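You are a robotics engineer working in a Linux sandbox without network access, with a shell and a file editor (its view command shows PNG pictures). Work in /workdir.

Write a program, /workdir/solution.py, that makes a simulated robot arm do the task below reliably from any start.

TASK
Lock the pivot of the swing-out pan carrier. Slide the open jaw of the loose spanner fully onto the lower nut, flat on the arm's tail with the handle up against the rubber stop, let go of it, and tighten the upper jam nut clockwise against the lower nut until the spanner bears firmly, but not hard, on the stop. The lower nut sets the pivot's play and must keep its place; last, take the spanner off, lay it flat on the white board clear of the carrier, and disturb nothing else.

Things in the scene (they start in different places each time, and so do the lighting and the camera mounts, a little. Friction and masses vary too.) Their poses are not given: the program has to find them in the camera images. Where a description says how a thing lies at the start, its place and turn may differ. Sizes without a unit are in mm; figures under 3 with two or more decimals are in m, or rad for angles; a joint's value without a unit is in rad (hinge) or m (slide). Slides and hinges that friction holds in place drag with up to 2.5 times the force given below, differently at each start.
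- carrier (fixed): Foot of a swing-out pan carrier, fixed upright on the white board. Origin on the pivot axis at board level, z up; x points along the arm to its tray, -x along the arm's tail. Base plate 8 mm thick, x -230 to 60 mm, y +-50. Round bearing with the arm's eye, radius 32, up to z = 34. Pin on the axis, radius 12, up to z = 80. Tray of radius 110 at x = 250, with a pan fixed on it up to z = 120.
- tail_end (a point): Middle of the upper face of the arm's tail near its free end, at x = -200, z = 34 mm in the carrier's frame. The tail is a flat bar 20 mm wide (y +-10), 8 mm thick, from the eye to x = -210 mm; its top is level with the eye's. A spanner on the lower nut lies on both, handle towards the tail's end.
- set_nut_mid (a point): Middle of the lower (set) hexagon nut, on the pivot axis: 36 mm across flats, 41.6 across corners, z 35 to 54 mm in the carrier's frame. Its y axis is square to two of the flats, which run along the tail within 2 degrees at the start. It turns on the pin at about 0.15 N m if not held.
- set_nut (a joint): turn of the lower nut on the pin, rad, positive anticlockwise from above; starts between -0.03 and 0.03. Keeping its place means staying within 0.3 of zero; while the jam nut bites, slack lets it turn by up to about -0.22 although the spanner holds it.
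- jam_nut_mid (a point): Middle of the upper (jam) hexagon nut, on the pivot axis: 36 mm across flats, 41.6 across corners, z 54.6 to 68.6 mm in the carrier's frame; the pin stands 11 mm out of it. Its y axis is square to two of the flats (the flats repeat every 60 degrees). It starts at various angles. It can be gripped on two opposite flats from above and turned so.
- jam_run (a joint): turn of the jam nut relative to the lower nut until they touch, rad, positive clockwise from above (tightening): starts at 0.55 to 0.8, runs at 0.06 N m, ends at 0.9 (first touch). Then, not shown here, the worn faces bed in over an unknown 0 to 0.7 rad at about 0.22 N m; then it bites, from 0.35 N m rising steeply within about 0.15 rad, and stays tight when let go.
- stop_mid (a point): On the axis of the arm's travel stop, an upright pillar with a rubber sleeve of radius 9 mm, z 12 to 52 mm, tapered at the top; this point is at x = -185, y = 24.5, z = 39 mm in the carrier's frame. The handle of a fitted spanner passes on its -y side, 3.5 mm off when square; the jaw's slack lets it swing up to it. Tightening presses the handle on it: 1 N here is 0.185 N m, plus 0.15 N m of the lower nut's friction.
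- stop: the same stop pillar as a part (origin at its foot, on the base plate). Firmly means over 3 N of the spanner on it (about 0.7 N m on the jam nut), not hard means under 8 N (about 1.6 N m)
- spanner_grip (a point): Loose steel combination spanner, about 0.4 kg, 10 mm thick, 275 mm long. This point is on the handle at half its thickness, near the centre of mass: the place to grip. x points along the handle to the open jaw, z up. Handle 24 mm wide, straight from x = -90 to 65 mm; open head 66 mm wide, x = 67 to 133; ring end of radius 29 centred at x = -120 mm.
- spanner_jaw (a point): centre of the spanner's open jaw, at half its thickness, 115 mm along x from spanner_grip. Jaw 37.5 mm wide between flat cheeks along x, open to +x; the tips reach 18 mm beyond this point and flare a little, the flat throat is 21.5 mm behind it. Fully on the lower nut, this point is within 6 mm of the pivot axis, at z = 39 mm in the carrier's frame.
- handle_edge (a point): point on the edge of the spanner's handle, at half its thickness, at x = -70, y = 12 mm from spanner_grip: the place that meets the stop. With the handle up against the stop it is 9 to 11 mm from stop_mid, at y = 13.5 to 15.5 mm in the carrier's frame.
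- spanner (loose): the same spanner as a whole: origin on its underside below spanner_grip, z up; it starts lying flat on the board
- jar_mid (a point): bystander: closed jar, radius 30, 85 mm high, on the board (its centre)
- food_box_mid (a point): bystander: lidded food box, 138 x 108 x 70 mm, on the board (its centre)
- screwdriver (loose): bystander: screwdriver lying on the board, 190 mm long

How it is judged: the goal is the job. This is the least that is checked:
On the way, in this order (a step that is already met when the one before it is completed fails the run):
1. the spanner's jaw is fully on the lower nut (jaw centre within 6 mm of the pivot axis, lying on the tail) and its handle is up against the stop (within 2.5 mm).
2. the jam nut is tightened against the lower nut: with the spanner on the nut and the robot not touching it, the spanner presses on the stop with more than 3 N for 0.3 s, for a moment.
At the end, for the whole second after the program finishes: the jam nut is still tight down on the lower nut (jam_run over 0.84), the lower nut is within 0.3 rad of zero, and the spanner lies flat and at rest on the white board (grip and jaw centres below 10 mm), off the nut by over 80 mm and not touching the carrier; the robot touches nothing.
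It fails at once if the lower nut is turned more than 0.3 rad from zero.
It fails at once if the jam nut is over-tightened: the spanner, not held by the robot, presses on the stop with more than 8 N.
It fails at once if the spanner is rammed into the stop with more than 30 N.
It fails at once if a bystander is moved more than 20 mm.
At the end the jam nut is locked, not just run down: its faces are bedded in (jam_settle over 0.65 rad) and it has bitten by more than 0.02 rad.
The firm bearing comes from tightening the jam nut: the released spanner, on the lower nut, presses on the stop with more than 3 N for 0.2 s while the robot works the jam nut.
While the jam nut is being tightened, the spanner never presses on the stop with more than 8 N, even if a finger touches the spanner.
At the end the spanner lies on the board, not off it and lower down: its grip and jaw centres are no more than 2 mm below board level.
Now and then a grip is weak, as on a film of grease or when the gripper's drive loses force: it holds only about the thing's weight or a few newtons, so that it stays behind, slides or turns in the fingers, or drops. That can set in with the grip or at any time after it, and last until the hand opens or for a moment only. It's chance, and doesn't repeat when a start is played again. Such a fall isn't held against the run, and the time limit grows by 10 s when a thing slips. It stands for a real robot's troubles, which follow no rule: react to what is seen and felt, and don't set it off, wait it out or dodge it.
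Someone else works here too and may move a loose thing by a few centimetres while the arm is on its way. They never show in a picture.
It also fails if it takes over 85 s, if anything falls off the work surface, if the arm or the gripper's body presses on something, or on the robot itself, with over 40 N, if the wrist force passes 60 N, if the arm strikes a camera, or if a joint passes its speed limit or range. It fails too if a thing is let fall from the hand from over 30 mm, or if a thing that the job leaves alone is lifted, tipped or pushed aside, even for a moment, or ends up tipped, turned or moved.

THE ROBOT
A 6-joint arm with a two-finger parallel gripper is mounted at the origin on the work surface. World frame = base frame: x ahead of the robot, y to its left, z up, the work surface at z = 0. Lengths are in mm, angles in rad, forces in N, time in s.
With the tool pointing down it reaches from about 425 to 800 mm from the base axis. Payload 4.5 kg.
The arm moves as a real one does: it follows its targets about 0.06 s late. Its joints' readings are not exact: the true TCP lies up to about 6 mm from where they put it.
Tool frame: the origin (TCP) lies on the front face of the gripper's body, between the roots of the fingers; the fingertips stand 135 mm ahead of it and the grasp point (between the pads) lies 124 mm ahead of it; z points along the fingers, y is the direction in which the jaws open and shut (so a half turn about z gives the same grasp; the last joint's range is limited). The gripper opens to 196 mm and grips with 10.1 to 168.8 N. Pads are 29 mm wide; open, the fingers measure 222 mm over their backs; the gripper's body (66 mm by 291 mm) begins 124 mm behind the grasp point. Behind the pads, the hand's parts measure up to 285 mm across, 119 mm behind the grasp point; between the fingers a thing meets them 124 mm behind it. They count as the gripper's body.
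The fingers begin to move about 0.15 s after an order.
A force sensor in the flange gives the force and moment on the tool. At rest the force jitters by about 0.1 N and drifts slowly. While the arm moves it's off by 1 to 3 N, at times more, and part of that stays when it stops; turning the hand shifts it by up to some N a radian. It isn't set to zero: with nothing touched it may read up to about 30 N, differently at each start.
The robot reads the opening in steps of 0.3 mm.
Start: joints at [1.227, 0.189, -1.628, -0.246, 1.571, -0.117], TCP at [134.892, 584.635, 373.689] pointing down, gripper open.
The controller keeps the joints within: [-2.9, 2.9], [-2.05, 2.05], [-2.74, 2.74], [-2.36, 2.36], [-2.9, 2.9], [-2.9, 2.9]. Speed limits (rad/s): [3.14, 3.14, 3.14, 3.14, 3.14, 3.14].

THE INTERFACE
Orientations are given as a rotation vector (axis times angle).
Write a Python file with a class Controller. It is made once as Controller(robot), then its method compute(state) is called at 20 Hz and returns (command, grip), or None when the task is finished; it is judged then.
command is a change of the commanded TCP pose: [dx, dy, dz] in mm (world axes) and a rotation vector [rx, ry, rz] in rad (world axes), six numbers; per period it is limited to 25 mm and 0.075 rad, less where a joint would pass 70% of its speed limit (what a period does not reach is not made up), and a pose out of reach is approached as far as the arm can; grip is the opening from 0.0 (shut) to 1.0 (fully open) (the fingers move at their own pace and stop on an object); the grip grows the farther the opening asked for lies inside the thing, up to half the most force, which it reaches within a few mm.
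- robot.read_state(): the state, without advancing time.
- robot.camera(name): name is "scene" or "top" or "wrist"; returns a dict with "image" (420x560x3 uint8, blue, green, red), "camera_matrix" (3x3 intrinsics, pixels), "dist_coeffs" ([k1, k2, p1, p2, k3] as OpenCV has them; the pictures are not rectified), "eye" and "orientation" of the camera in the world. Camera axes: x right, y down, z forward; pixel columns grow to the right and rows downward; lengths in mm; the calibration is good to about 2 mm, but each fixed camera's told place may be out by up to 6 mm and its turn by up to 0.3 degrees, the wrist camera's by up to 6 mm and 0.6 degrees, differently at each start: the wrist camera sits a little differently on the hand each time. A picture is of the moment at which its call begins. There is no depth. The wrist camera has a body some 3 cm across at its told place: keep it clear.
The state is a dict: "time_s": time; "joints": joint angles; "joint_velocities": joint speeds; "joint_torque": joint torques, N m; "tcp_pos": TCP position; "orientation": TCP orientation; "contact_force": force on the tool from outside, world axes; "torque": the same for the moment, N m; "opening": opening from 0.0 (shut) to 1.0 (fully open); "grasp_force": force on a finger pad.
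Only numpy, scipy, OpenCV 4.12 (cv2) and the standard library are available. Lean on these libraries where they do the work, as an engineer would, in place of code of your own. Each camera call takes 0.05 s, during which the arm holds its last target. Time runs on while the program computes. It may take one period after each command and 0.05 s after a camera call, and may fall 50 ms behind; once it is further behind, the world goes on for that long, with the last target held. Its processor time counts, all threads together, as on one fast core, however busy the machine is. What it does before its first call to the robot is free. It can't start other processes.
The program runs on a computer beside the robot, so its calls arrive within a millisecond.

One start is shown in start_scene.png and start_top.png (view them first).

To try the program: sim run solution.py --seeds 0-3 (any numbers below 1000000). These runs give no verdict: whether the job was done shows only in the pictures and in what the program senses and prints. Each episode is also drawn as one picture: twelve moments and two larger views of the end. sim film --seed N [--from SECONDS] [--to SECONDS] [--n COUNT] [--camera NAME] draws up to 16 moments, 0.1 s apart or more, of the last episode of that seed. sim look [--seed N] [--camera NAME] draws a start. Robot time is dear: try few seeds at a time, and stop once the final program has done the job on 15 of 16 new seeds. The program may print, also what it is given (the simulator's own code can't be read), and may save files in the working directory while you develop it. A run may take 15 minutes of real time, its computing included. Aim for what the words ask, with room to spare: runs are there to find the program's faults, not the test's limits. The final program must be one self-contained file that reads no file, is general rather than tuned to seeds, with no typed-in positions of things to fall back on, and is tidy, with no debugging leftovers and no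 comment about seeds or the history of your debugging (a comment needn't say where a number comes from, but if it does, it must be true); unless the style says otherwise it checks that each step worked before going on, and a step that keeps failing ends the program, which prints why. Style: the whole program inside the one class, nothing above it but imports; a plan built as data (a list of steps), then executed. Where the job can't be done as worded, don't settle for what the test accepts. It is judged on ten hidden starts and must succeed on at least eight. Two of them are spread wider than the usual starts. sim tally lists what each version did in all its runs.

View /workdir/start_scene.png

View /workdir/start_top.png

```bash
cd /workdir; ls -la; sim --help; sim run --help; sim look --help; sim film --help; nproc; python3 -V
```

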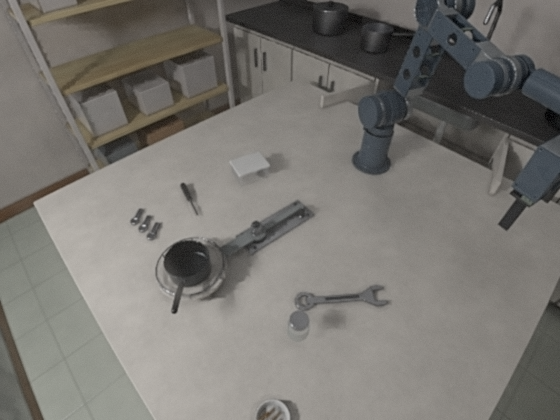

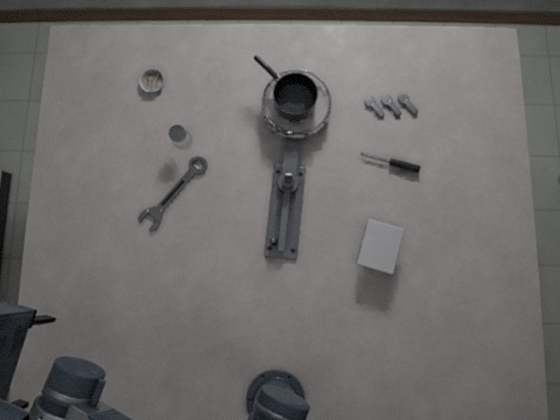

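```text
total 580
drwxr-xr-x  3 agent agent   4096 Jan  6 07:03 .
drwxr-xr-x 23 root  root    4096 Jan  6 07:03 ..
drwxr-xr-x  2 agent agent   4096 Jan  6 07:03 pics
-rw-r--r--  1 agent agent 300847 Jan  1  1970 start_scene.png
-rw-r--r--  1 agent agent 275504 Jan  1  1970 start_top.png
usage: sim [-h] {run,look,film,tally} ...

positional arguments:
  {run,look,film,tally}

options:
  -h, --help            show this help message and exit
usage: sim run [-h] [--seeds SEEDS] [--film] program

positional arguments:
  program

options:
  -h, --help     show this help message and exit
  --seeds SEEDS
  --film
usage: sim look [-h] [--seed SEED] [--camera CAMERA]

options:
  -h, --help       show this help message and exit
  --seed SEED
  --camera CAMERA
usage: sim film [-h] [--seed SEED] [--from START] [--to STOP] [--n N]
                [--camera CAMERA]

options:
  -h, --help       show this help message and exit
  --seed SEED
  --from START
  --to STOP
  --n N
  --camera CAMERA
4
Python 3.13.15
```

```bash
cd /workdir; for s in 0 1 2 3 4 5 6 7; do sim look --seed $s --camera top; done; sim look --seed 0 --camera wrist; sim look --seed 0; ls -la pics; python3 -c "import cv2,scipy,numpy;print(cv2.__version__,scipy.__version__,numpy.__version__)"; python3 -c "import matplotlib"
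```

```text
picture: /workdir/pics/look_1.png
picture: /workdir/pics/look_2.png
picture: /workdir/pics/look_3.png
picture: /workdir/pics/look_4.png
picture: /workdir/pics/look_5.png
picture: /workdir/pics/look_6.png
picture: /workdir/pics/look_7.png
picture: /workdir/pics/look_8.png
picture: /workdir/pics/look_9.png
picture: /workdir/pics/look_10.png
total 2780
drwxr-xr-x 2 agent agent   4096 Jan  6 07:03 .
drwxr-xr-x 3 agent agent   4096 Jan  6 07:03 ..
-rw-r--r-- 1 agent agent 279040 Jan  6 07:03 look_1.png
-rw-r--r-- 1 agent agent 299151 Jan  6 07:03 look_10.png
-rw-r--r-- 1 agent agent 282170 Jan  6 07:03 look_2.png
-rw-r--r-- 1 agent agent 278344 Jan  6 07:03 look_3.png
-rw-r--r-- 1 agent agent 277040 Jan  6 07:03 look_4.png
-rw-r--r-- 1 agent agent 281349 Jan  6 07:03 look_5.png
-rw-r--r-- 1 agent agent 285611 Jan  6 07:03 look_6.png
-rw-r--r-- 1 agent agent 286034 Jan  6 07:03 look_7.png
-rw-r--r-- 1 agent agent 285035 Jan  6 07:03 look_8.png
-rw-r--r-- 1 agent agent 267692 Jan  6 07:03 look_9.png
4.12.0 1.16.1 2.3.5
Traceback (most recent call last):
  File "<string>", line 1, in <module>
    import matplotlib
ModuleNotFoundError: No module named 'matplotlib'
```

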